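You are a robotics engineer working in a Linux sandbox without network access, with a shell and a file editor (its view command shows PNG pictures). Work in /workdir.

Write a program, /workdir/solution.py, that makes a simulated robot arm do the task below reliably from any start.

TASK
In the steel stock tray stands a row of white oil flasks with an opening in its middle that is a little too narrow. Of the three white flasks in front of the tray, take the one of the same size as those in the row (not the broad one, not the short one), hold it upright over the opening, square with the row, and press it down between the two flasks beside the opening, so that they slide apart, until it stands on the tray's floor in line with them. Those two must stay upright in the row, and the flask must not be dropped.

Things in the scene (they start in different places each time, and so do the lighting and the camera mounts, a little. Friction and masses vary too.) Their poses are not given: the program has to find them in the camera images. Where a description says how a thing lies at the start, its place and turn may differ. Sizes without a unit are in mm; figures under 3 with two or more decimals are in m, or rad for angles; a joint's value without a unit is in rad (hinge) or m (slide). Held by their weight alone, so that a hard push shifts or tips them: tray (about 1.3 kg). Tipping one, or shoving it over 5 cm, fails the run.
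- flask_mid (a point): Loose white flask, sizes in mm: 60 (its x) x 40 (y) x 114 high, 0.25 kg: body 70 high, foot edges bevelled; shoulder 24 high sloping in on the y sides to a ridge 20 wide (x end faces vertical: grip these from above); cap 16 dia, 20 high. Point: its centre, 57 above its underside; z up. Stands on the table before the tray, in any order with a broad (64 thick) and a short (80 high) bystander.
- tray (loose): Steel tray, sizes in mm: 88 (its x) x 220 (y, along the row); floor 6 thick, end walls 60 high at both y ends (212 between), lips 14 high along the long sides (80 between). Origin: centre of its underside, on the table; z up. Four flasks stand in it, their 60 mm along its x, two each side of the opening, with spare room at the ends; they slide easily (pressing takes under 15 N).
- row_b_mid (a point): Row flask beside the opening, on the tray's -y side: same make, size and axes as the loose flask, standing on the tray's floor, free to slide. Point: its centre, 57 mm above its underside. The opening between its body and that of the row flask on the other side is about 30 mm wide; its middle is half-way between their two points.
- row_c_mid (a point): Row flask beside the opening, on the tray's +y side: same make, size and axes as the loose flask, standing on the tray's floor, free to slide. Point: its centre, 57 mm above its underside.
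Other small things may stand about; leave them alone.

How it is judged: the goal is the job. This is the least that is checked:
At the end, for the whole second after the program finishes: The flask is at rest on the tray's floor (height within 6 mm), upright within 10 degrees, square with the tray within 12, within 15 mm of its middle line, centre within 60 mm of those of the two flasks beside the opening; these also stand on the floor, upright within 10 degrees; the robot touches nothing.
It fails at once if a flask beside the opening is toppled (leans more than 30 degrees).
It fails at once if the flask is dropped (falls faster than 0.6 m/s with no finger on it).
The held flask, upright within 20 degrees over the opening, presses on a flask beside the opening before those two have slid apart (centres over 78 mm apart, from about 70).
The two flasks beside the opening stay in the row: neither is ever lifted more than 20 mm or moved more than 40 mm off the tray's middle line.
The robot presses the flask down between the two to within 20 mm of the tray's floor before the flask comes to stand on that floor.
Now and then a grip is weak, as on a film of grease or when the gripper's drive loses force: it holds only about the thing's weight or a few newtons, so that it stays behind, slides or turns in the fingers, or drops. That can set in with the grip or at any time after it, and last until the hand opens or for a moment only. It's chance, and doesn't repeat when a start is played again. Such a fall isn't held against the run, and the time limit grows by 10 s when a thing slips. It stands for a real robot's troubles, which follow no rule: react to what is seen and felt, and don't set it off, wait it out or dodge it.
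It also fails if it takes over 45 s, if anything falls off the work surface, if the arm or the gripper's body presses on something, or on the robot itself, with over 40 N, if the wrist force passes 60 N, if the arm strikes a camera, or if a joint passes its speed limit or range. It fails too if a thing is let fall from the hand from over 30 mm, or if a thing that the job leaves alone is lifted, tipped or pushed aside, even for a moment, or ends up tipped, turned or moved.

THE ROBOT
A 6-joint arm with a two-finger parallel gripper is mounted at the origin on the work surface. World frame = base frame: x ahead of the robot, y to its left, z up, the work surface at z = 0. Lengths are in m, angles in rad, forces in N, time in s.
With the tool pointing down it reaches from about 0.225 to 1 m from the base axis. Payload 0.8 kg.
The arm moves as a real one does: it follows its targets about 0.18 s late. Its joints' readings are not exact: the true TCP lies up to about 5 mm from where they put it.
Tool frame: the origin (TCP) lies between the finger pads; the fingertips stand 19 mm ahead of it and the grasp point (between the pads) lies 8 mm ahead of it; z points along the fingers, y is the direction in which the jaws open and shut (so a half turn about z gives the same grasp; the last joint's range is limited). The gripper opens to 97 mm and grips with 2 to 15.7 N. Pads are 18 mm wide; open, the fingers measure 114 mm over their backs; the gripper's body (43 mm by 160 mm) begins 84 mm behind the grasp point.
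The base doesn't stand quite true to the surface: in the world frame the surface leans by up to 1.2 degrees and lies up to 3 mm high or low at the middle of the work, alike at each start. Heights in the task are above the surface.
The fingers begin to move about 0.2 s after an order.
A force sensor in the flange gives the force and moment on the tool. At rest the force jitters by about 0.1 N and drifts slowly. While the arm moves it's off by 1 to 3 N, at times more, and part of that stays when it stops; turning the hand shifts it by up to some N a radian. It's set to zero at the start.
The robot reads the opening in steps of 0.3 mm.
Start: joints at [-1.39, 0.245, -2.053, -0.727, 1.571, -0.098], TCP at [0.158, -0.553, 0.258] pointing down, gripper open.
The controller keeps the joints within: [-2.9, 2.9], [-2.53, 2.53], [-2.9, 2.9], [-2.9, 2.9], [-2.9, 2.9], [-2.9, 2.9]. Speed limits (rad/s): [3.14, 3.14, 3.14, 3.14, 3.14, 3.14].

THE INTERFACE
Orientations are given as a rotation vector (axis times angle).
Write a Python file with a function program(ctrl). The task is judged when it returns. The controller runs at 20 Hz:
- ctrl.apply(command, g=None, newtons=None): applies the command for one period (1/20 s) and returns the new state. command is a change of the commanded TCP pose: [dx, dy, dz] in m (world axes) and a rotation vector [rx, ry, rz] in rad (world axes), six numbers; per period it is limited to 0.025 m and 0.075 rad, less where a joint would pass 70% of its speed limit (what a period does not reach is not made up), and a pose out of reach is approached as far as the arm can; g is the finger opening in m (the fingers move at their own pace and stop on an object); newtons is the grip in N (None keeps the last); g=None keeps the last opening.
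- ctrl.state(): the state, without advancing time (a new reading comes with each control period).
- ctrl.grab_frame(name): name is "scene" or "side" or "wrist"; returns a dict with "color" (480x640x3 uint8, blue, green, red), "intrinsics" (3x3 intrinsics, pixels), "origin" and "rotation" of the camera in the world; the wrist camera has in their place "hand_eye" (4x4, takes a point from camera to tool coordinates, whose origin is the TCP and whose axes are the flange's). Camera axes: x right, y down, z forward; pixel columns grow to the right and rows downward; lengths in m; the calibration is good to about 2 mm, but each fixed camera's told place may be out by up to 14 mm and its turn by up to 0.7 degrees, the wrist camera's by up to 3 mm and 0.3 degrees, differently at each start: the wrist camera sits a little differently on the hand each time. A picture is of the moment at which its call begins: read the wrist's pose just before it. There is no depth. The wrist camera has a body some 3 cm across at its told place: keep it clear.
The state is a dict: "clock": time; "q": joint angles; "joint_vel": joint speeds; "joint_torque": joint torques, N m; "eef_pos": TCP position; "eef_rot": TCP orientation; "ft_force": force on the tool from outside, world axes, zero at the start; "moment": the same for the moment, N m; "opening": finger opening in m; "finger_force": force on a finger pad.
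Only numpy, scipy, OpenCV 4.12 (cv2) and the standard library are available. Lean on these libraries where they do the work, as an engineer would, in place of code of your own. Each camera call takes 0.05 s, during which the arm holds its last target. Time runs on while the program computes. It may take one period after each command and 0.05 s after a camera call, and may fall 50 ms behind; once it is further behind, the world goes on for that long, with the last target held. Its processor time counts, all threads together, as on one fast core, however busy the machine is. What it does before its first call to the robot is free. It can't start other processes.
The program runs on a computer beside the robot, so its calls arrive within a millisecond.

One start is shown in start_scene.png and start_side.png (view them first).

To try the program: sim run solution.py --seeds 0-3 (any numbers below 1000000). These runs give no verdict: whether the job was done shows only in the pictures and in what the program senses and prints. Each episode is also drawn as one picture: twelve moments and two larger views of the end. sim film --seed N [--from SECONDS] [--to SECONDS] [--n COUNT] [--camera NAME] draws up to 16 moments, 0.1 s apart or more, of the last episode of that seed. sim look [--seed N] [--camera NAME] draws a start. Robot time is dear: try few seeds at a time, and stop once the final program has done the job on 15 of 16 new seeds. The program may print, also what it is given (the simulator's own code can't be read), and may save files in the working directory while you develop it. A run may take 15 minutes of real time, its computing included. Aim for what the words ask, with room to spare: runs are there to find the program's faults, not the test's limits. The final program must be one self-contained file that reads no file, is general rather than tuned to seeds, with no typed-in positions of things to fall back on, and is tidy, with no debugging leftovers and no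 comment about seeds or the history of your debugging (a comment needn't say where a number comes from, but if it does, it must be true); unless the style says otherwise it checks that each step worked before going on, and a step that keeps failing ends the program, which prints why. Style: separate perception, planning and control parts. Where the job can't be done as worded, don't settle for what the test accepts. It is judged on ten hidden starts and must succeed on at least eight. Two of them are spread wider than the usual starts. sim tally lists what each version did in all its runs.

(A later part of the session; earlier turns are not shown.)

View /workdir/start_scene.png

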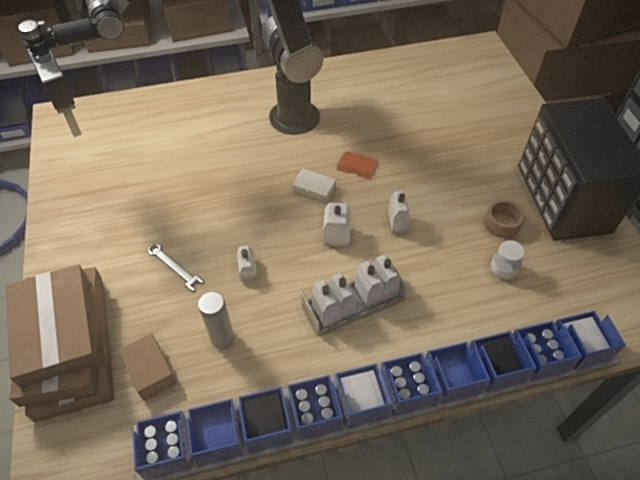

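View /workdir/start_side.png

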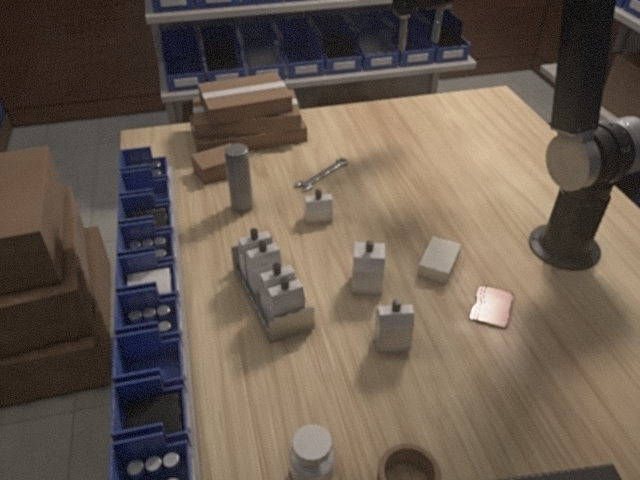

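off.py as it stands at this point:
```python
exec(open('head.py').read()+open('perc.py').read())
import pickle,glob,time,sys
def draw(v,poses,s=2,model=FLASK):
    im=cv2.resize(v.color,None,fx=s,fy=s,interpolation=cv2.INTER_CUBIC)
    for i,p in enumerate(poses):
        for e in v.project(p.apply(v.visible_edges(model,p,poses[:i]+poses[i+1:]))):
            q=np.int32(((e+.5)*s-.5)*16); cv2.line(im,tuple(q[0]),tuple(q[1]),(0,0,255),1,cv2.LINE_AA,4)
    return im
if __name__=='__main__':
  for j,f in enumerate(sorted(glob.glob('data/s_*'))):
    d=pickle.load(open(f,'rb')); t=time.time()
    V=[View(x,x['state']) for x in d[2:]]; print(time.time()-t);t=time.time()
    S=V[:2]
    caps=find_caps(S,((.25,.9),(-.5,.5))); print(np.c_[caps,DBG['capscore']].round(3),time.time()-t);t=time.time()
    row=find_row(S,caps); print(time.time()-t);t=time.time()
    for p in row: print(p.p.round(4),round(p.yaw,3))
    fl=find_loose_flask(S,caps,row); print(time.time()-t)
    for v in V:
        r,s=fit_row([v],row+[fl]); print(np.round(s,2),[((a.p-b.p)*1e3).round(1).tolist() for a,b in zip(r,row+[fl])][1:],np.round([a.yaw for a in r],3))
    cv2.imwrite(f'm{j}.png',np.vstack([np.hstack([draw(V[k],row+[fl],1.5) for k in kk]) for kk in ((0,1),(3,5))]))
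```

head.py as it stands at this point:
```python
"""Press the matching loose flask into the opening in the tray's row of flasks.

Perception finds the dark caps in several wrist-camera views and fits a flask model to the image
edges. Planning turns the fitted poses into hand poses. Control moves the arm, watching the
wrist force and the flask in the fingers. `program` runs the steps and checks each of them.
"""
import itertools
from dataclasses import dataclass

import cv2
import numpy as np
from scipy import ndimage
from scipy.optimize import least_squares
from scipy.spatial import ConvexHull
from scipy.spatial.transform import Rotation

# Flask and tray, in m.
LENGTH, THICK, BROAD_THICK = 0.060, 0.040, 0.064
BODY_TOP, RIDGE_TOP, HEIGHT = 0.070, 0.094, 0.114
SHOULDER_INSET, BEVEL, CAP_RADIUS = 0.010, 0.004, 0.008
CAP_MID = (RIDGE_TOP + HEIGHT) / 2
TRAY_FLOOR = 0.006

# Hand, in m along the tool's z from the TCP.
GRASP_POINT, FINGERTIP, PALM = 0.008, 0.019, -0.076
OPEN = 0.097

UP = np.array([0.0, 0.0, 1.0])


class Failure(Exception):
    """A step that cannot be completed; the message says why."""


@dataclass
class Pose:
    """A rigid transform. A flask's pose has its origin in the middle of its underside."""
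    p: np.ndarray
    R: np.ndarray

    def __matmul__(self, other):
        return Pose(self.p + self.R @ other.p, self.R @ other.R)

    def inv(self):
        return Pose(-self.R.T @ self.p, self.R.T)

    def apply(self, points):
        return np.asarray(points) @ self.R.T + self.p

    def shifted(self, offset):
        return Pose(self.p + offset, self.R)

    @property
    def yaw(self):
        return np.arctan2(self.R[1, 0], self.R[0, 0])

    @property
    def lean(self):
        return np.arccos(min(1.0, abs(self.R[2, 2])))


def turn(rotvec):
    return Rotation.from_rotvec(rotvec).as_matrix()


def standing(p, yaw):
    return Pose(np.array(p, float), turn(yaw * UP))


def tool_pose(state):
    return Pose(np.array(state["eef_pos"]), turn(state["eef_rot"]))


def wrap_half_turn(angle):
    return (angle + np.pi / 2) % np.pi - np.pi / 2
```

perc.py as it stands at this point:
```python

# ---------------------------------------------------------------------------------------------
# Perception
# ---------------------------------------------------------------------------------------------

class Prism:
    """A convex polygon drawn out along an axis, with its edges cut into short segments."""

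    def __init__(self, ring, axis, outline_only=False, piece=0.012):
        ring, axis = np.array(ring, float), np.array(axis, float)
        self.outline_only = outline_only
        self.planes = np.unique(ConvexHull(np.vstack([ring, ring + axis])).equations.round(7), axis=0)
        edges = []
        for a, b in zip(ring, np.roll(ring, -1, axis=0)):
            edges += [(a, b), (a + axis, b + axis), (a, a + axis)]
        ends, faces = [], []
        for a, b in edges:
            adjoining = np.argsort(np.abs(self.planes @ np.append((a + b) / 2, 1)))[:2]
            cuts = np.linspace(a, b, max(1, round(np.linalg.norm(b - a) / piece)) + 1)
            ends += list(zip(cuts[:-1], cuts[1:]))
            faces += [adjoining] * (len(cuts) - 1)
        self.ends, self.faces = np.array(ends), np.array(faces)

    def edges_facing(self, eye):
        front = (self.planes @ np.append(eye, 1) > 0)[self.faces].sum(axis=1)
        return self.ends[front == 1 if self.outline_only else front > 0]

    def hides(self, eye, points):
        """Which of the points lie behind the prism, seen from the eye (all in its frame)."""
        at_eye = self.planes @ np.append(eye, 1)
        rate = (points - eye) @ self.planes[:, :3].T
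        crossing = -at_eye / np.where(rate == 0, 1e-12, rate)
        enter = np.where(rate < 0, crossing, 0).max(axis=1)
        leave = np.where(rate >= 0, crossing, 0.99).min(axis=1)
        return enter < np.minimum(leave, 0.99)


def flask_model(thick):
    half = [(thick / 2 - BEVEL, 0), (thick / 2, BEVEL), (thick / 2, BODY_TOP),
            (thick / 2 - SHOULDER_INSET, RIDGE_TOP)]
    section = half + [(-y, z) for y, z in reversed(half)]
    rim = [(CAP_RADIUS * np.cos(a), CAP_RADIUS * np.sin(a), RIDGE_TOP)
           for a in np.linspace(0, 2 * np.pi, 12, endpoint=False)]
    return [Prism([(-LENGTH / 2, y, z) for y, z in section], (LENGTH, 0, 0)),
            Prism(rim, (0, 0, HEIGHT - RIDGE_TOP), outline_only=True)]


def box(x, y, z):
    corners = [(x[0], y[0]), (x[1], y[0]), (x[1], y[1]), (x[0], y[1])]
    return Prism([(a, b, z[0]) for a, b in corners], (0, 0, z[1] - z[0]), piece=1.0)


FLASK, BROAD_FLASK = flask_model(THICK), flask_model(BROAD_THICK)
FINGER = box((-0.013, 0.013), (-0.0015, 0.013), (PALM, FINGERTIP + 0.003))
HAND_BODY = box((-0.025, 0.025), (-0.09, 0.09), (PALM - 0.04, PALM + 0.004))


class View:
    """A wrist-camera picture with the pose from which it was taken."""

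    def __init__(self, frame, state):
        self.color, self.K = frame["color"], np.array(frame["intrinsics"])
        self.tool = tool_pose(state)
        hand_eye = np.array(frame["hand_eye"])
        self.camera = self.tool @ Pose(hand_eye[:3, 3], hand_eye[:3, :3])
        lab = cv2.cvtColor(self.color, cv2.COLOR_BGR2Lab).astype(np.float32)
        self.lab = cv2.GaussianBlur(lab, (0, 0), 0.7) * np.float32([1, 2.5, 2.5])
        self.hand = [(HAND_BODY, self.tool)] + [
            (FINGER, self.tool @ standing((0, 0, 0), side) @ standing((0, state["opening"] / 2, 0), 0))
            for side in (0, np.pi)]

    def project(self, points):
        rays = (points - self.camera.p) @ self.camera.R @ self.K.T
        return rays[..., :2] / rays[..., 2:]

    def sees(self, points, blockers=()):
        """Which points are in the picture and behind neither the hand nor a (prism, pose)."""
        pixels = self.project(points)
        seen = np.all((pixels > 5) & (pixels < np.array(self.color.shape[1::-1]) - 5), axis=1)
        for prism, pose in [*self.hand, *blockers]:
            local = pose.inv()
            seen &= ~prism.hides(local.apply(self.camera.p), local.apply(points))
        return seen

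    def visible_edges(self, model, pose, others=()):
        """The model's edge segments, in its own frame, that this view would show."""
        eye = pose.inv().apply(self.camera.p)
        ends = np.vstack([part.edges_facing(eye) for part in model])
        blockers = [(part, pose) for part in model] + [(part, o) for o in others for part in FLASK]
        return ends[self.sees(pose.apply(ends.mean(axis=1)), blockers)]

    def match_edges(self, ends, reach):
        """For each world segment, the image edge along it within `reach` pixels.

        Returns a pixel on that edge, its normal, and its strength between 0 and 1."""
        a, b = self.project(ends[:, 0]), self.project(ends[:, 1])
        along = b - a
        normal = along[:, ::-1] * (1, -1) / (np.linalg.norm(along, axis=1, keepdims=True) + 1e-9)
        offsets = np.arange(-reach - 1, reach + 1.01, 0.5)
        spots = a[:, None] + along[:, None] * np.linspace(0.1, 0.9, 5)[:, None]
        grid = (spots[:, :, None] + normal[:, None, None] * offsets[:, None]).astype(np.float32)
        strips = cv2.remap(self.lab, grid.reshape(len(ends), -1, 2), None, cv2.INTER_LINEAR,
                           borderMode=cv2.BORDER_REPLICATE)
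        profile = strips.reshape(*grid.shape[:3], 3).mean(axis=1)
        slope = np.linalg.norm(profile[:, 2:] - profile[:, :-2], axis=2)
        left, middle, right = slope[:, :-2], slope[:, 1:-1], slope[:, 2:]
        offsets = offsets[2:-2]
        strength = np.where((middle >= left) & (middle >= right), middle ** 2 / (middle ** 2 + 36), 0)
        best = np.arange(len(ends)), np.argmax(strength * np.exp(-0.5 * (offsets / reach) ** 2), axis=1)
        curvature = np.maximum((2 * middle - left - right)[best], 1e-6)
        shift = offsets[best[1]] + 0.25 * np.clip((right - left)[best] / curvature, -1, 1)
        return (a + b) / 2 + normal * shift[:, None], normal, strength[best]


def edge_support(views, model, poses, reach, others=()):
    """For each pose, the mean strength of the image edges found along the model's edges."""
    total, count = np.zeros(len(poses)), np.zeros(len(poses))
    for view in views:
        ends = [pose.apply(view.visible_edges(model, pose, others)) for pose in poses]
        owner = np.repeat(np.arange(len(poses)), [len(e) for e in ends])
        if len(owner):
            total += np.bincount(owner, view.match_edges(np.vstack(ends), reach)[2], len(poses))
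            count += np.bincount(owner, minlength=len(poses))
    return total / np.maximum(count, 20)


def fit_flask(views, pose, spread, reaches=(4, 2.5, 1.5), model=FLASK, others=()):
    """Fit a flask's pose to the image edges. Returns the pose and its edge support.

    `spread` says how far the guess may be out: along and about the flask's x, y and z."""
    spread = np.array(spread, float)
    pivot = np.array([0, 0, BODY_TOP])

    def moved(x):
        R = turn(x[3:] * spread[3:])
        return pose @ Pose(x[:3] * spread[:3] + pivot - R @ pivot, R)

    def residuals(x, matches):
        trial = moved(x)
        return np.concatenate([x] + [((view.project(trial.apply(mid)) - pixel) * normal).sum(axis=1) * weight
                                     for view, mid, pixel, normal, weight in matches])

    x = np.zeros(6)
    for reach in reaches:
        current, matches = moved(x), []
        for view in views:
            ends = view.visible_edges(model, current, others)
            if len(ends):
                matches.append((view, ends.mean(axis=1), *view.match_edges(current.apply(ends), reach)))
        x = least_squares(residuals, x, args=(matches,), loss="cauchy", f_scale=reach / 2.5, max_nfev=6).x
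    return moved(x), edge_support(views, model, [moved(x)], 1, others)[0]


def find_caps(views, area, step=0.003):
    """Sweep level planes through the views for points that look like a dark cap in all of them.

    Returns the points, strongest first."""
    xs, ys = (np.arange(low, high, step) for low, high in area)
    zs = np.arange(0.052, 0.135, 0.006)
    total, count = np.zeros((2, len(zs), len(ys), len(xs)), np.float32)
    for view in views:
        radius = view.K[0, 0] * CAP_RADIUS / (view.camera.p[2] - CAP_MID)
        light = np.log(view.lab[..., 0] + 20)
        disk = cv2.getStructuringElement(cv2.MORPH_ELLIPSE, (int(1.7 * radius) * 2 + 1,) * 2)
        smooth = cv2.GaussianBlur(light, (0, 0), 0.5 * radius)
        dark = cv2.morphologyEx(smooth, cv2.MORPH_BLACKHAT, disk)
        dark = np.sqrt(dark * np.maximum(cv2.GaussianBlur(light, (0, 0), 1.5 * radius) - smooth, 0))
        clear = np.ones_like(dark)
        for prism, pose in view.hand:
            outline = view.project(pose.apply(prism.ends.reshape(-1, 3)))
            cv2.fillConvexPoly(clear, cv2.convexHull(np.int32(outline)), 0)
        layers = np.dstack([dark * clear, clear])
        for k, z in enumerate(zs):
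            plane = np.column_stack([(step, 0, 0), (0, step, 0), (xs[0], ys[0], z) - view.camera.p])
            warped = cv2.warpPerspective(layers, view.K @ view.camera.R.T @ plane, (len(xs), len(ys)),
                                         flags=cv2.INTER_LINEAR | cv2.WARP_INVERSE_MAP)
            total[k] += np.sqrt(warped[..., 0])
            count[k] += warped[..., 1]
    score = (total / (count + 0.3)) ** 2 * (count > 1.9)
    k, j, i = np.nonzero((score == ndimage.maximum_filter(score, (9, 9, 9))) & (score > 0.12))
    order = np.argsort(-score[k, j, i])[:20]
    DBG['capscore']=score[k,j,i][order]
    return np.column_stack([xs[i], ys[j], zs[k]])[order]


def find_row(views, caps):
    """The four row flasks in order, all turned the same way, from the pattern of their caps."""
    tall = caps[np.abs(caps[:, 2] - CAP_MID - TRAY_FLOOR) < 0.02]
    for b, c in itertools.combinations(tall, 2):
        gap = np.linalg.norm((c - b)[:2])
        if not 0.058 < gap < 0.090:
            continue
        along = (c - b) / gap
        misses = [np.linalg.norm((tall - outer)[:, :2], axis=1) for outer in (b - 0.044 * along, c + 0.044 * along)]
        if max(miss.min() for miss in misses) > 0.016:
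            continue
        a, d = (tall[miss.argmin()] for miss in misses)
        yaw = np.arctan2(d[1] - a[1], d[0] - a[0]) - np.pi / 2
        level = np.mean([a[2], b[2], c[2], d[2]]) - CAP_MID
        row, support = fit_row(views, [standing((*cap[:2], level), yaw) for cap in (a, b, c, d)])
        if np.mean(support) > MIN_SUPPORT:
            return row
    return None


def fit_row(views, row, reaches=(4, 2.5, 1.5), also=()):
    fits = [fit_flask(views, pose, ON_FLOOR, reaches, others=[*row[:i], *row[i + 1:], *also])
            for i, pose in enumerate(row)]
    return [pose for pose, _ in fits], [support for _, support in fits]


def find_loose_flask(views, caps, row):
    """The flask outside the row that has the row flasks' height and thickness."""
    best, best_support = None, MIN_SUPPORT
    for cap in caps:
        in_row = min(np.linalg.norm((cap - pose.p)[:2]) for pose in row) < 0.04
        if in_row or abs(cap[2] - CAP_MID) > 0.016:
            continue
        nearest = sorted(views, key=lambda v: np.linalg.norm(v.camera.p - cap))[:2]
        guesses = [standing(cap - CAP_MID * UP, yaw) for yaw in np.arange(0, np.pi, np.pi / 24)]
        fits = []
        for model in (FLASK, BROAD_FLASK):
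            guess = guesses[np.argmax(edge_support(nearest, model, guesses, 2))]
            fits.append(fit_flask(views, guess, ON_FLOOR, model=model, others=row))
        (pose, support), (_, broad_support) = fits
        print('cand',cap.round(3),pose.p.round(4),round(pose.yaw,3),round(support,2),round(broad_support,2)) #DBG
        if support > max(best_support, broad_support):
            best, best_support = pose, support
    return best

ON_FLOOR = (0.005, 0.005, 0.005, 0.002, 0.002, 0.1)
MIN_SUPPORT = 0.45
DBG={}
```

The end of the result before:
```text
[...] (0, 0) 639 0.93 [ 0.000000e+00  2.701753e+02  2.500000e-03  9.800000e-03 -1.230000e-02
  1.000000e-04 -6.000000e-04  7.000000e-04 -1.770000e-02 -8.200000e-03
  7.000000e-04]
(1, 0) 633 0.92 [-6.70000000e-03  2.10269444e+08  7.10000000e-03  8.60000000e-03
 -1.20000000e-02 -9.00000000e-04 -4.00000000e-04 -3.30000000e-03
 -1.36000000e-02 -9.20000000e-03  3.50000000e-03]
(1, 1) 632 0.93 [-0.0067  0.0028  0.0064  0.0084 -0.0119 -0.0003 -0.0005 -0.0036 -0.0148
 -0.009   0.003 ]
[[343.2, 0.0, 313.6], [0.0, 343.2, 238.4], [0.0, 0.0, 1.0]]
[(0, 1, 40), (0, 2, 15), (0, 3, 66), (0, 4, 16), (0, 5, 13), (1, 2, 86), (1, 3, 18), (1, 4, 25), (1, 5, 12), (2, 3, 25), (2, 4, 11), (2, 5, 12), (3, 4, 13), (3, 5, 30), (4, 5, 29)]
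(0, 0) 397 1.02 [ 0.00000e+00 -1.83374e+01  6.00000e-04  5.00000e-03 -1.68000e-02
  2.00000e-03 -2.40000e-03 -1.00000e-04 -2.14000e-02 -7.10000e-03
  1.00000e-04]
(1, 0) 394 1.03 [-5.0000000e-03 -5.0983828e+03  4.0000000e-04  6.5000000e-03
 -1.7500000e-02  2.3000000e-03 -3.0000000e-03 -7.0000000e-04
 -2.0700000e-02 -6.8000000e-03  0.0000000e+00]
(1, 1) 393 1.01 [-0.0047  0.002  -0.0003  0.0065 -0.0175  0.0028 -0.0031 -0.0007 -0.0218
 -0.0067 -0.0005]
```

```bash
cd /workdir; cat > t.py <<'E'
exec(open('off.py').read().split("if __name__")[0])
d=pickle.load(open(sorted(glob.glob('data/s_*'))[0],'rb')); V=[View(x,x['state']) for x in d[2:]]; S=V[:2]
caps=find_caps(S,((.25,.9),(-.5,.5)));row=find_row(S,caps);fl=find_loose_flask(S,caps,row)
ON_FLOOR=(.005,.005,.005,.01,.01,.1)
o=[]
for k,(x,y) in ((3,(90,20)),(5,(340,10))):
    r,s=fit_row([V[k]],row+[fl]); r,s=fit_row([V[k]],r)
    o.append(np.hstack([draw(V[k],q,4)[y*4:y*4+1000,x*4:x*4+950] for q in (r,[])]))
cv2.imwrite('a.png',np.vstack(o))
E
python3 t.py
```

View /workdir/a.png

```text
cand [ 0.424 -0.23   0.094] [ 4.265e-01 -2.266e-01  2.000e-04] 2.112 0.29 0.5
cand [0.442 0.064 0.1  ] [0.4428 0.0669 0.0024] 1.735 0.49 0.25
cand [0.433 0.184 0.112] [0.4358 0.1815 0.0156] 2.512 0.28 0.24
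```

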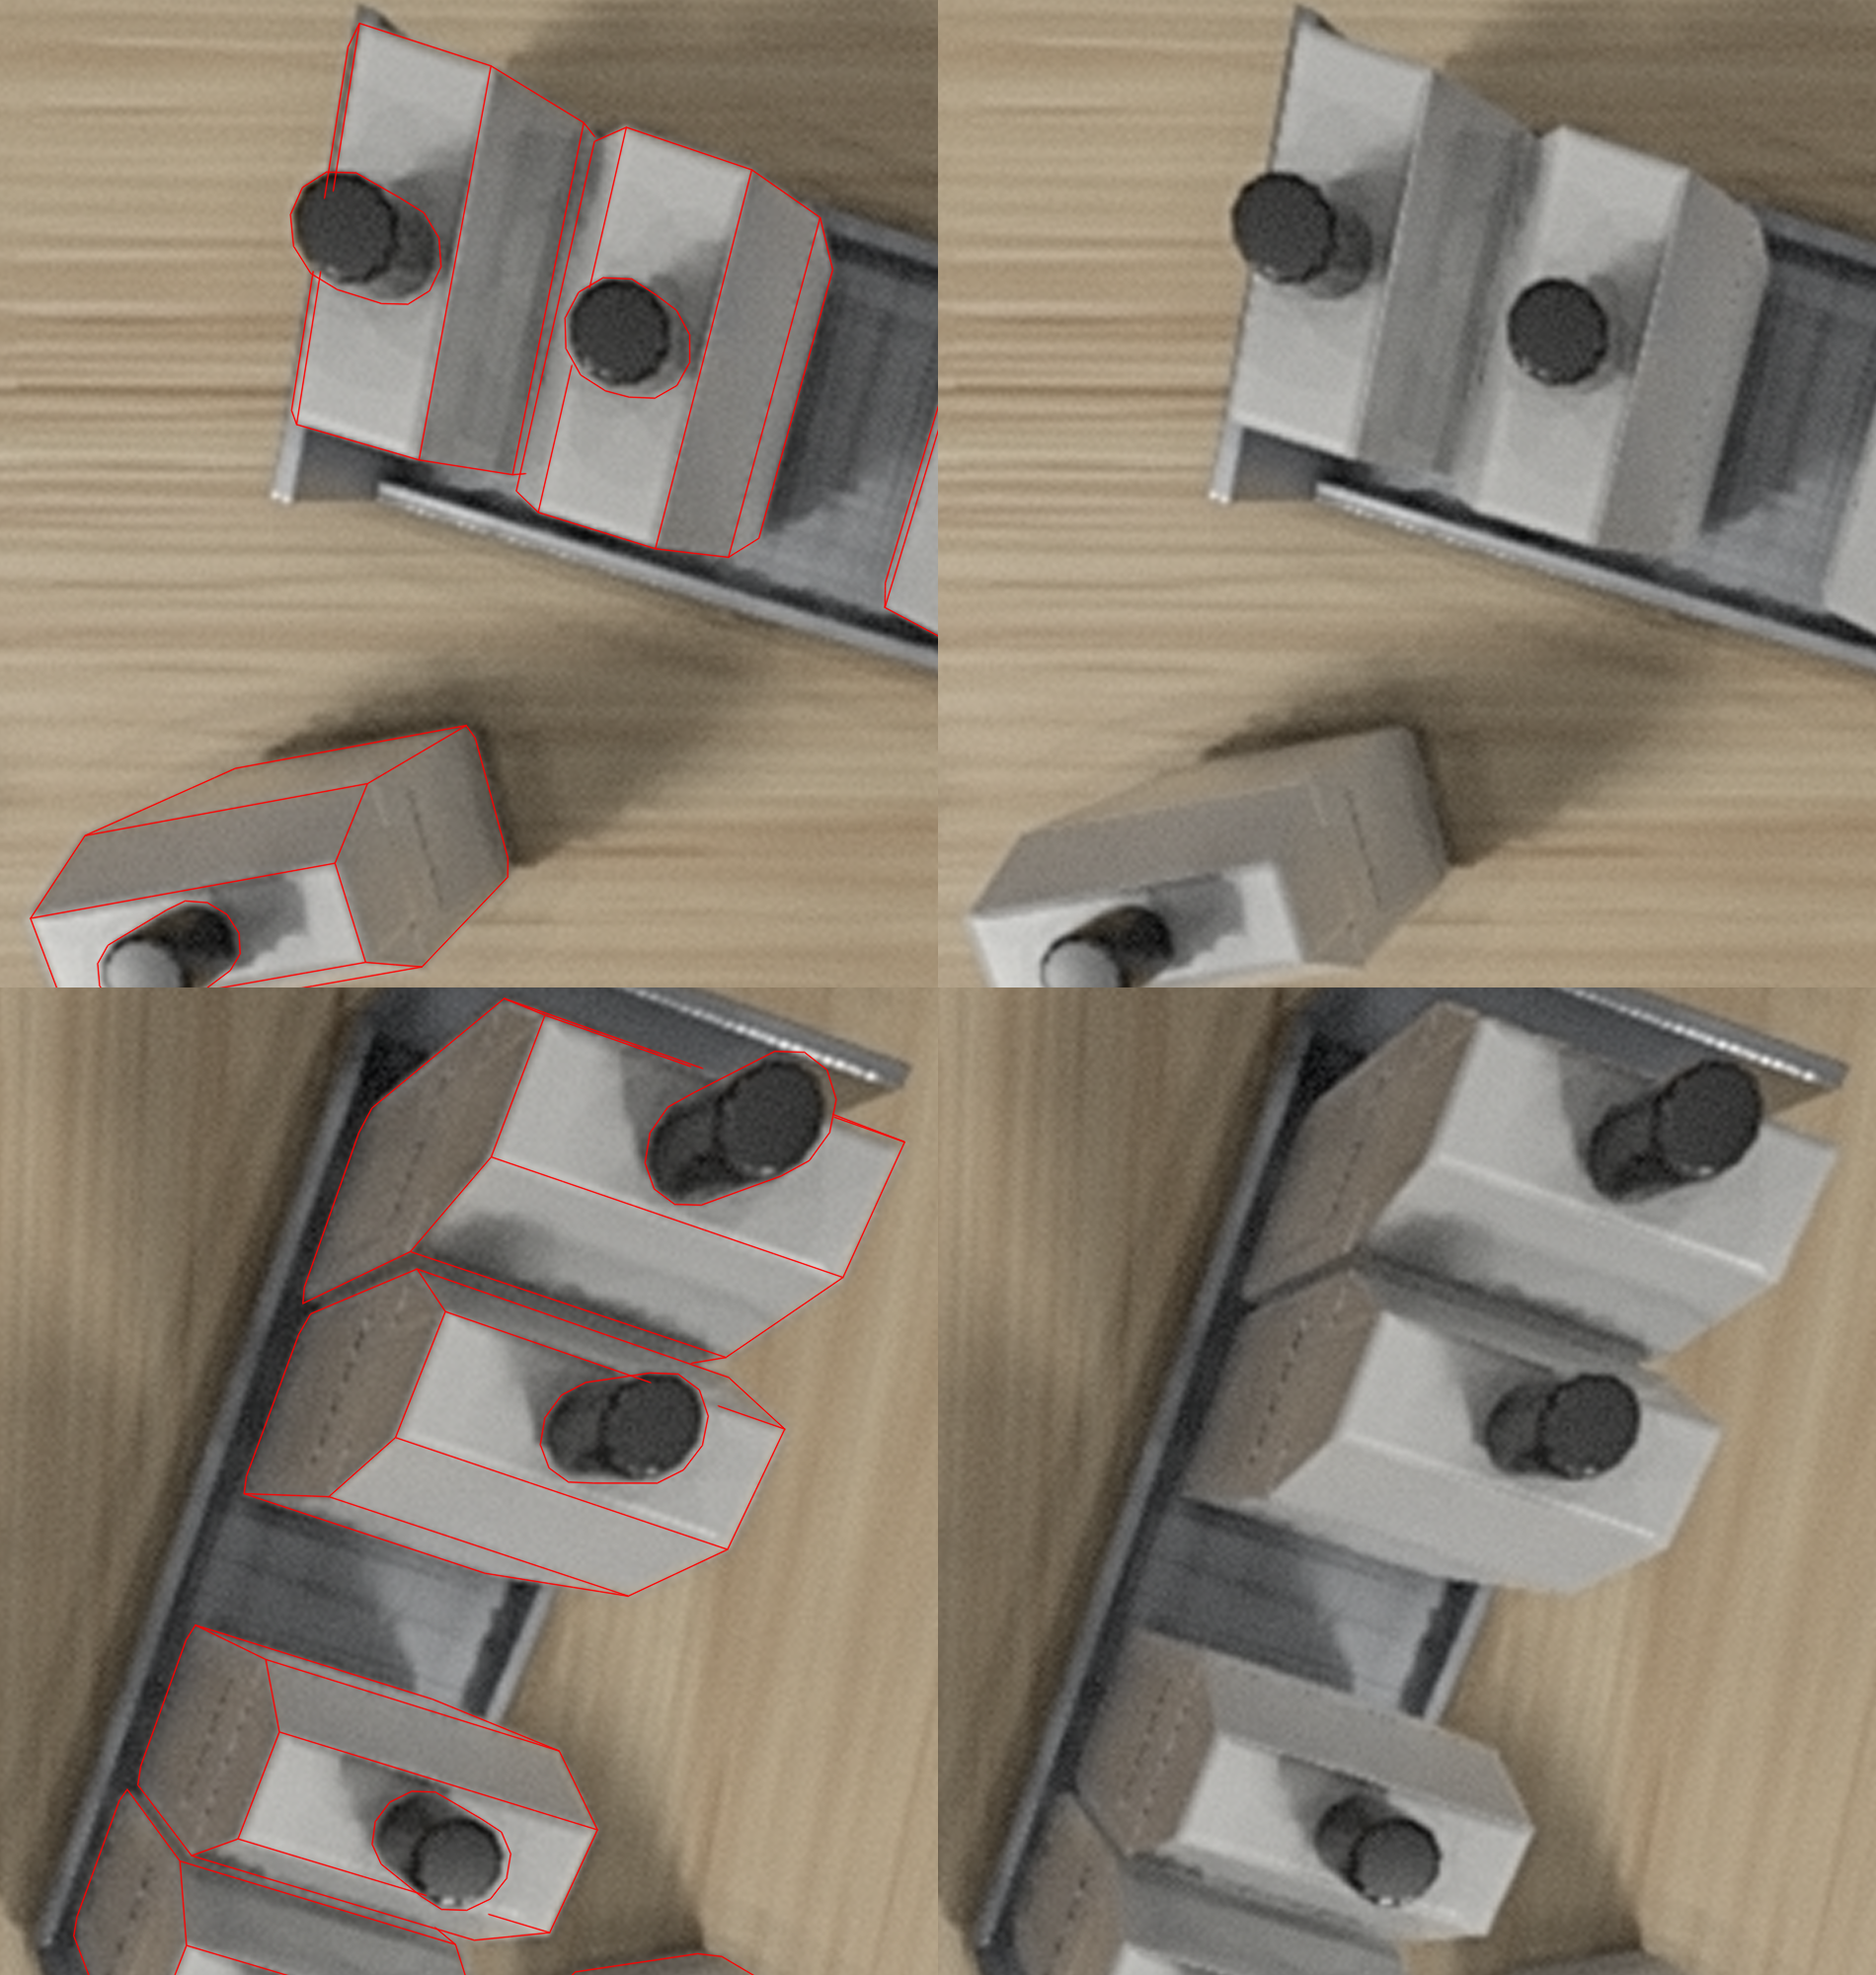

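```bash
cd /workdir; python3 - <<'E'
s=open('head.py').read()
s=s.replace("SHOULDER_INSET, BEVEL, CAP_RADIUS = 0.010, 0.004, 0.008\n","SHOULDER_INSET, BEVEL = 0.010, 0.004\nCAP_RADIUS = 0.0072  # as the cap shows in the pictures\n")
open('head.py','w').write(s)
s=open('perc.py').read()
s=s[:s.index("def find_row")]+'''def find_row(views, caps):
    """The four row flasks in order, all turned the same way, from the pattern of their caps."""
    tall = caps[np.abs(caps[:, 2] - CAP_MID - TRAY_FLOOR) < 0.022]
    for b, c in itertools.combinations(tall, 2):
        gap = np.linalg.norm((c - b)[:2])
        if not 0.058 < gap < 0.095:
            continue
        along = (c - b) / gap
        misses = [np.linalg.norm((tall - outer)[:, :2], axis=1)
                  for outer in (b - 0.043 * along, c + 0.043 * along)]
        if max(miss.min() for miss in misses) > 0.016:
            continue
        a, d = (tall[miss.argmin()] for miss in misses)
        yaw = np.arctan2(d[1] - a[1], d[0] - a[0]) - np.pi / 2
        level = np.mean([a[2], b[2], c[2], d[2]]) - CAP_MID
        guess = [standing((*cap[:2], level), yaw) for cap in (a, b, c, d)]
        row, _ = fit_row(views, guess)
        _, support = fit_row(nearest_views(views, b)[:1], row, reaches=(2,))
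        print('row',np.round(support,2),[(p.p*1e3).round(1).tolist() for p in row],np.round([p.yaw for p in row],3)) #DBG
        if np.mean(support) > MIN_SUPPORT:
            return row
    return None


def fit_row(views, row, reaches=(4, 2.5, 1.5), also=()):
    fits = [fit_flask(views, pose, STANDING, reaches, others=[*row[:i], *row[i + 1:], *also])
            for i, pose in enumerate(row)]
    return [pose for pose, _ in fits], np.array([support for _, support in fits])


def nearest_views(views, point):
    clear = [view for view in views if view.sees(point[None])[0]]
    return sorted(clear, key=lambda view: np.linalg.norm(view.camera.p - point))


def find_loose_flask(views, caps, row):
    """The flask outside the row that has the row flasks' height and thickness."""
    best, best_support = None, MIN_SUPPORT
    for cap in caps:
        in_row = min(np.linalg.norm((cap - pose.p)[:2]) for pose in row) < 0.04
        near = nearest_views(views, cap)[:2]
        if in_row or abs(cap[2] - CAP_MID) > 0.018 or not near:
            continue
        guesses = [standing(cap - CAP_MID * UP, yaw) for yaw in np.arange(0, np.pi, np.pi / 20)]
        fits = []
        for model in (FLASK, BROAD_FLASK):
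            guess = guesses[np.argmax(edge_support(near, model, guesses, 2))]
            pose, _ = fit_flask(near, guess, STANDING, (3, 2), model, row)
            each = [fit_flask([view], pose, STANDING, (2,), model, row)[1] for view in near]
            fits.append((pose, np.mean(each)))
        (pose, support), (_, broad_support) = fits
        print('cand',cap.round(3),pose.p.round(4),round(pose.yaw,3),round(support,2),round(broad_support,2)) #DBG
        if support > max(best_support, broad_support):
            best, best_support = pose, support
    return best


def find_in_hand(view, expected):
    """The flask's pose in the tool frame, or None. It may have slid or turned between the pads."""
    pose, support = fit_flask([view], view.tool @ expected, GRIPPED)
    if support < SURE_SUPPORT:
        pads = np.array([0, 0, GRASP_POINT])
        guesses = []
        for slide in np.arange(-0.048, 0.031, 0.004):
            for angle in np.arange(-0.32, 0.33, 0.08):
                R = turn((0, angle, 0))
                guesses.append(view.tool @ Pose(pads - R @ pads, R) @ expected.shifted(slide * UP))
        for best in np.argsort(-edge_support([view], FLASK, guesses, 4))[:3]:
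            other, other_support = fit_flask([view], guesses[best], GRIPPED, (6, 4, 2.5, 1.5))
            if other_support > support:
                pose, support = other, other_support
    held = view.tool.inv() @ pose
    print('inhand',(held.p*1e3).round(1),np.degrees(held.R[:2,2]).round(1),round(support,2)) #DBG
    return held if support > MIN_SUPPORT else None

'''
s=s.replace("    DBG['capscore']=score[k,j,i][order]\n","")
s=s.replace('''

class Prism:''','''
# How far a guessed flask pose may be out: along and about the flask's x, y and z.
STANDING = (0.005, 0.005, 0.004, 0.01, 0.01, 0.1)
GRIPPED = (0.003, 0.005, 0.005, 0.06, 0.01, 0.01)
# Edge support below which a fit is rejected, and above which no other is looked for.
MIN_SUPPORT, SURE_SUPPORT = 0.42, 0.55


class Prism:''',1)
s=s.replace('''Returns the pose and its edge support.

    `spread` says how far the guess may be out: along and about the flask's x, y and z."""''','Returns the pose and its edge support."""')
open('perc.py','w').write(s)
E
cat > rest.py <<'E'

# ---------------------------------------------------------------------------------------------
# Planning
# ---------------------------------------------------------------------------------------------

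SEARCH_AREA = ((0.25, 0.90), (-0.50, 0.54))
SURVEY = [(0.42, -0.20, 0.43), (0.50, 0.04, 0.43), (0.42, 0.28, 0.43)]
SURVEY_TILT = 0.29
GRASP_HEIGHT = 0.074
GRASP_OPENING = 0.080
CARRY_HEIGHT = 0.155


def hand_down(p, yaw, tilt=0.0):
    return Pose(np.array(p, float), turn(yaw * UP) @ turn((0, -tilt, 0)) @ turn((np.pi, 0, 0)))


def grasp_pose(flask):
    bearing = np.arctan2(flask.p[1], flask.p[0])
    yaw = bearing + wrap_half_turn(flask.yaw + np.pi / 2 - bearing)
    return hand_down(flask.apply((0, 0, GRASP_HEIGHT + GRASP_POINT)), yaw)


def opening_pose(row):
    """Where the flask is to stand."""
    yaw = row[1].yaw + np.mean([wrap_half_turn(pose.yaw - row[1].yaw) for pose in row])
    return standing((row[1].p + row[2].p) / 2, yaw)


def hand_for(flask, held, hand_yaw):
    options = [flask @ standing((0, 0, 0), flip) @ held.inv() for flip in (0, np.pi)]
    return min(options, key=lambda pose: abs(pose.yaw - hand_yaw))


# ---------------------------------------------------------------------------------------------
# Control
# ---------------------------------------------------------------------------------------------

PERIOD = 0.05
GRIP = 15.7


class Arm:
    def __init__(self, ctrl):
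        self.ctrl = ctrl
        self.state = ctrl.state()
        self.target = tool_pose(self.state)

    @property
    def pose(self):
        return tool_pose(self.state)

    def step(self, shift=(0, 0, 0), rotvec=(0, 0, 0), **grip):
        self.state = self.ctrl.apply(np.concatenate([shift, rotvec]), **grip)
        self.target = Pose(self.target.p + shift, turn(rotvec) @ self.target.R)

    def wait(self, seconds):
        for _ in range(round(seconds / PERIOD)):
            self.step()

    def move(self, goal, speed=0.4, settle=0.35):
        shift = goal.p - self.target.p
        rotvec = Rotation.from_matrix(goal.R @ self.target.R.T).as_rotvec()
        distance = np.linalg.norm(shift)
        seconds = max(1.5 * distance / speed, 1.5 * np.linalg.norm(rotvec) / 1.2, np.sqrt(6 * distance / 1.5))
        u = np.linspace(0, 1, int(seconds / PERIOD) + 2)
        for share in np.diff(u * u * (3 - 2 * u)):
            self.step(shift * share, rotvec * share)
        self.wait(settle)

    def fingers(self, opening, newtons=None):
        self.step(g=opening, newtons=newtons)
        self.wait(0.3)
        for _ in range(25):
            before = self.state["opening"]
            self.wait(0.1)
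            if abs(self.state["opening"] - before) < 0.0004:
                break

    def force(self, seconds=0.2):
        readings = []
        for _ in range(round(seconds / PERIOD)):
            self.step()
            readings.append(self.state["ft_force"])
        return np.mean(readings, axis=0)

    def look(self):
        self.state = self.ctrl.state()
        return View(self.ctrl.grab_frame("wrist"), self.state)


def program(ctrl):
    arm = Arm(ctrl)
    views = []
    for p in SURVEY:
        arm.move(hand_down(p, 0, SURVEY_TILT), settle=0.3)
        views.append(arm.look())
    T=lambda m:print('%.2f'%ctrl.state()['clock'],m)
    T('surveyed')
    caps = find_caps(views, SEARCH_AREA)
    row = find_row(views, caps)
    flask = find_loose_flask(views, caps, row)
    T('found')
    arm.step(g=GRASP_OPENING)
    arm.move(grasp_pose(flask).shifted(0.09 * UP))
    flask, s = fit_flask([arm.look()], flask, STANDING, (8, 4, 2.5, 1.5), others=row)
    T(('close',flask.p.round(4),flask.yaw,s))
    arm.move(grasp_pose(flask), speed=0.2)
    flask, s = fit_flask([arm.look()], flask, STANDING, (6, 4, 2.5, 1.5), others=row)
    T(('at',flask.p.round(4),flask.yaw,s))
    arm.move(grasp_pose(flask), settle=0.1)
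    arm.fingers(0.0, GRIP)
    T(('grip',arm.state['opening'],arm.state['finger_force']))
    held = find_in_hand(arm.look(), arm.pose.inv() @ flask)
    arm.move(arm.target.shifted(0.015 * UP))
    held = find_in_hand(arm.look(), held)
    arm.move(arm.target.shifted((CARRY_HEIGHT - 0.015) * UP), speed=0.25, settle=0)
    hand = hand_for(opening_pose(row).shifted((CARRY_HEIGHT-TRAY_FLOOR) * UP), held, arm.target.yaw)
    arm.move(hand.shifted(-0.07 * hand.R[:, 0]), speed=0.3, settle=0.45)
    view = arm.look()
    held = find_in_hand(view, held)
    row, s = fit_row([view], row, (10, 5, 2.5, 1.5), [view.tool @ held])
    T(('row',np.round(s,2),[(p.p*1e3).round(1).tolist() for p in row],np.round([p.yaw for p in row],3)))
    goal = opening_pose(row)
    arm.move(hand_for(goal.shifted(0.135 * UP), held, arm.target.yaw), settle=0.2)
    view = arm.look()
    held = find_in_hand(view, held)
    r2, s = fit_row([view], row, (4, 2.5, 1.5), [view.tool @ held])
    T(('row',np.round(s,2),[(p.p*1e3).round(1).tolist() for p in r2],np.round([p.yaw for p in r2],3)))
    arm.move(hand_for(goal.shifted(0.098 * UP), held, arm.target.yaw), speed=0.1, settle=0.2)
    zero = arm.force()
    for i in range(140):
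        h = (arm.pose @ held).p[2] - goal.p[2]
        arm.step((0, 0, -PERIOD * (0.03 if h > 0.012 else 0.012)))
        f = goal.R.T @ (arm.state["ft_force"] - zero)
        if i%3==0 or h<0.005: print(round(h*1e3,1), f.round(1))
        if f[2] > 18 or h < -0.006:
            break
    T('pressed')
    find_in_hand(arm.look(), held)
    arm.fingers(GRASP_OPENING)
    arm.move(arm.target.shifted(0.11 * UP), speed=0.2)
    r2, s = fit_row([arm.look()], [row[0],row[1].shifted(-.005*goal.R[:,1]),goal,row[2].shifted(.005*goal.R[:,1]),row[3]], (8, 4, 2.5, 1.5))
    T(('row',np.round(s,2),[(p.p*1e3).round(1).tolist() for p in r2],np.round([p.yaw for p in r2],3)))
E
cat > wrap.py <<'E'

_program=program
def program(ctrl):
    import pickle,time,traceback
    class W:
        S=[];F=[]
        def state(s): return ctrl.state()
        def apply(s,*a,**k):
            r=ctrl.apply(*a,**k); s.S.append(r); return r
        def grab_frame(s,n):
            st=ctrl.state(); f=ctrl.grab_frame(n); s.F.append((f,st)); return f
    w=W()
    try: _program(w)
    except Exception: print(traceback.format_exc())
    n='data/r_%d.pkl'%(time.time()*1000%1e9); pickle.dump((w.S,w.F),open(n,'wb')); print(n)
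E
cat > b.sh <<'E'
cat head.py perc.py rest.py wrap.py > dev.py
cat head.py perc.py rest.py | grep -v '#DBG' > solution.py
E
sh b.sh; sim run dev.py --seeds 0-1
```

```text
seed 0: ran (22.53 s, 1.18 s of it while the program computed)
  peaks (forces smoothed over 0.04 s; joint_speed as a share of its limit): {'wrist_N': 2.92, 'joint_speed': 0.49}
  printed:
    5.43 surveyed
    row [0.81 0.73 0.7  0.68] [[557.9, 19.0, 9.7], [544.8, -18.9, 10.6], [521.3, -87.1, 10.2], [510.9, -126.0, 9.2]] [2.839 2.841 2.865 2.858]
    cand [0.442 0.064 0.106] [0.4392 0.067  0.0025] 1.778 0.72 0.4
    cand [0.796 0.376 0.094] [ 0.7962  0.3766 -0.0111] 2.073 0.32 0.31
    6.08 found
    7.78 ('close', array([4.386e-01, 6.240e-02, 3.000e-04]), np.float64(1.754126399263092), np.float64(0.7668341830853493))
    8.88 ('at', array([0.4388, 0.0615, 0.001 ]), np.float64(1.7521088134582115), np.float64(0.8372627385637977))
    9.62 ('grip', 0.060039999999999996, 15.699788890779018)
    inhand [-1.8  2.4 82.4] [ 1.5 -0.6] 0.85
    inhand [-0.3  2.3 81.9] [ 0.7 -0.6] 0.82
    inhand [-0.   0.7 81.5] [0.8 0.3] 0.71
    13.07 ('row', array([0.72, 0.7 , 0.63, 0.38]), [[560.4, 15.2, 9.9], [539.6, -22.2, 28.4], [519.6, -88.7, 28.3], [510.4, -124.7, 9.0]], array([2.843, 2.855, 2.845, 2.926]))
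    inhand [-0.1  0.7 81.5] [0.9 0.2] 0.76
    13.88 ('row', array([0.7 , 0.57, 0.17, 0.  ]), [[559.6, 15.5, 8.6], [539.0, -21.5, 30.7], [519.1, -90.4, 28.6], [510.4, -124.7, 9.0]], array([2.842, 2.849, 2.855, 2.926]))
    99.1 [-0.3  0.1 -0.2]
    98.8 [0.3 0.4 1. ]
    95.0 [ 0.1 -0.   0.7]
    90.3 [-0.2  0.9  0.2]
    85.8 [ 0.2  0.7 -0. ]
    81.3 [-0.8 -0.2  0.2]
    76.8 [0.5 0.2 0.2]
    72.3 [ 0.3 -0.6  0.2]
    67.9 [0.2 0.  0.1]
    63.4 [-0.1  0.2  0.5]
    58.8 [0.4 0.5 0.1]
    54.4 [0.4 0.5 1.5]
    50.3 [ 0.6 -0.   3.2]
    46.2 [-0.7  0.3  3.8]
    41.0 [ 0.4 -0.   2.4]
    36.0 [0.4 0.  1.6]
    31.7 [0.5 0.4 1.3]
    27.3 [0.1 0.3 1. ]
    22.9 [0.6 0.1 0.8]
    18.4 [ 0.6 -0.   1.9]
    13.9 [-0.1  0.2  2.2]
    9.2 [ 0.1 -0.2  1.4]
    5.4 [0.5 1.7 1. ]
    4.7 [0.3 1.1 1. ]
    4.1 [-0.2  1.5  1.5]
    3.5 [0.2 1.2 1.8]
    3.0 [0.4 1.4 1.8]
    2.4 [-0.3  1.2  1.7]
    1.9 [-0.   1.4  2.1]
    1.3 [0.1 1.1 2. ]
    0.7 [0.7 0.8 0.7]
    0.1 [0.1 0.6 1.4]
    -0.5 [0.8 1.1 1.3]
    -1.1 [0.3 1.  1.4]
    -1.7 [0.5 0.7 1.4]
    -2.3 [-0.1  1.3  1.3]
    -2.9 [-0.7  1.4  1.5]
    -3.5 [0.  1.9 1.2]
    -4.2 [-0.3  1.7  1.3]
    -4.8 [-0.3  1.9  1.1]
    -5.4 [-0.   1.6  1.8]
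    -6.0 [0.5 0.8 1.4]
    -6.6 [0.2 0.9 1.8]
    19.23 pressed
    inhand [-2.4  0.5 81.6] [2.4 0.4] 0.68
    21.18 ('row', array([0.71, 0.56, 0.63, 0.59, 0.58]), [[561.0, 17.9, 8.0], [541.0, -15.1, 31.1], [524.6, -68.1, 17.2], [519.1, -88.6, 29.1], [514.1, -122.9, 22.4]], array([ 2.859,  2.842,  2.878,  2.842, -3.061]))
    data/r_217046849.pkl
seed 1: ran (24.8 s, 1.4 s of it while the program computed)
  peaks (forces smoothed over 0.04 s; joint_speed as a share of its limit): {'wrist_N': 23.08, 'joint_speed': 0.38}
  printed:
    5.34 surveyed
    row [0.82 0.72 0.56 0.85] [[555.5, 42.5, 10.8], [568.7, 2.9, 10.4], [583.5, -64.8, 15.4], [590.2, -105.8, 8.0]] [-2.881 -2.884 -2.846 -2.85 ]
    cand [0.52  0.334 0.094] [ 0.5187  0.3341 -0.0054] 0.37 0.65 0.46
    cand [0.448 0.037 0.106] [0.4468 0.04   0.0047] 0.354 0.43 0.75
    cand [0.559 0.487 0.112] [0.5583 0.4873 0.0085] 2.711 0.25 0.25
    cand [ 0.799 -0.137  0.088] [ 0.8001 -0.1393 -0.0157] 2.22 0.28 0.26
    6.14 found
    9.04 ('close', array([ 0.5178,  0.3298, -0.0037]), np.float64(0.36359434830441784), np.float64(0.6066901229999282))
    10.14 ('at', array([ 0.5183,  0.3262, -0.0017]), np.float64(0.37105372341716775), np.float64(0.6067646328698505))
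    10.89 ('grip', 0.060039999999999996, 15.68579837679863)
    inhand [-0.6 -2.  80.9] [0.6 0.1] 0.66
    inhand [-0.9 -2.1 80.8] [0.9 0.2] 0.66
    inhand [-0.8 -2.  81.1] [0.7 0.1] 0.76
    15.35 ('row', array([0.6 , 0.71, 0.64, 0.52]), [[548.5, 48.1, 11.3], [566.9, -3.4, 10.1], [582.1, -70.7, 10.4], [588.5, -102.5, 6.8]], array([-2.871, -2.883, -2.87 , -3.052]))
    inhand [-0.7 -1.9 80.9] [0.6 0.1] 0.77
    16.15 ('row', array([0.6 , 0.63, 0.18, 0.  ]), [[548.4, 46.2, 10.1], [565.5, -3.5, 8.6], [582.3, -70.8, 10.5], [588.5, -102.5, 6.8]], array([-2.877, -2.881, -2.865, -3.052]))
    99.2 [-0.1 -0.  -0.1]
    99.0 [-0.4  0.4 -1.1]
    94.8 [-0.4  0.2 -0.6]
    90.2 [ 0.4  0.4 -0.4]
    85.7 [ 0.  -0.4  0.4]
    81.3 [ 0.1 -0.2 -0.5]
    76.9 [-0.8  1.1  0.7]
    72.8 [-0.   1.4  4. ]
    69.0 [-0.5  0.2  4.4]
    64.1 [-0.2 -0.2  3.5]
    58.5 [-0.5  0.1  1.2]
    53.7 [-0.7  0.1  1.8]
    49.6 [-0.1  0.1  1.3]
    45.3 [0.3 0.4 1.2]
    40.9 [-0.4  0.1  1.3]
    36.5 [0.1 1.  2.5]
    32.0 [0.1 0.3 2.8]
    27.5 [0.5 0.8 2.8]
    23.1 [-0.4  0.3  2.5]
    18.4 [0.2 0.3 0.6]
    13.5 [-0.1 -0.4  2.2]
    9.2 [-0.3 -0.1  0.9]
    6.2 [-0.3  0.1  1.2]
    4.5 [-0.2  0.5  1.5]
    3.9 [-0.2  0.2  2.2]
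    3.3 [0.4 0.1 1.6]
    2.7 [0.1 0.4 1.5]
    2.1 [0.2 0.1 1. ]
    1.5 [0.2 0.5 0.7]
    0.9 [-0.  -0.2  1. ]
    0.3 [-0.5 -0.6  1.4]
    -0.3 [-0.2 -0.1  1.3]
    -0.9 [-0.2  0.1  1.3]
    -1.5 [-0.3 -0.1  0.7]
    -2.0 [-0.7 -0.6  1.3]
    -2.6 [-0.3 -0.5  1.4]
    -3.2 [ 3.2 -2.8 10.7]
    -3.5 [ 3.8 -3.2 11.7]
    -3.6 [ 3.9 -3.4 13. ]
    -3.8 [ 3.8 -3.6 14.3]
    -4.0 [ 4.6 -4.4 16.5]
    -4.2 [ 7.5 -5.4 21.2]
    21.55 pressed
    inhand [-2.  -3.7 80.6] [1.2 1.5] 0.56
    23.50 ('row', array([0.74, 0.56, 0.84, 0.83, 0.33]), [[550.6, 40.8, 8.0], [564.5, -2.0, 7.4], [573.5, -35.3, 7.4], [583.9, -74.9, 8.1], [590.0, -105.6, -0.3]], array([-2.928, -2.902, -2.925, -2.935,  3.067]))
    data/r_217049450.pkl
seed 0 drawn, picture: /workdir/pics/film_6_0.png
seed 1 drawn, picture: /workdir/pics/film_6_1.png
2 run
```

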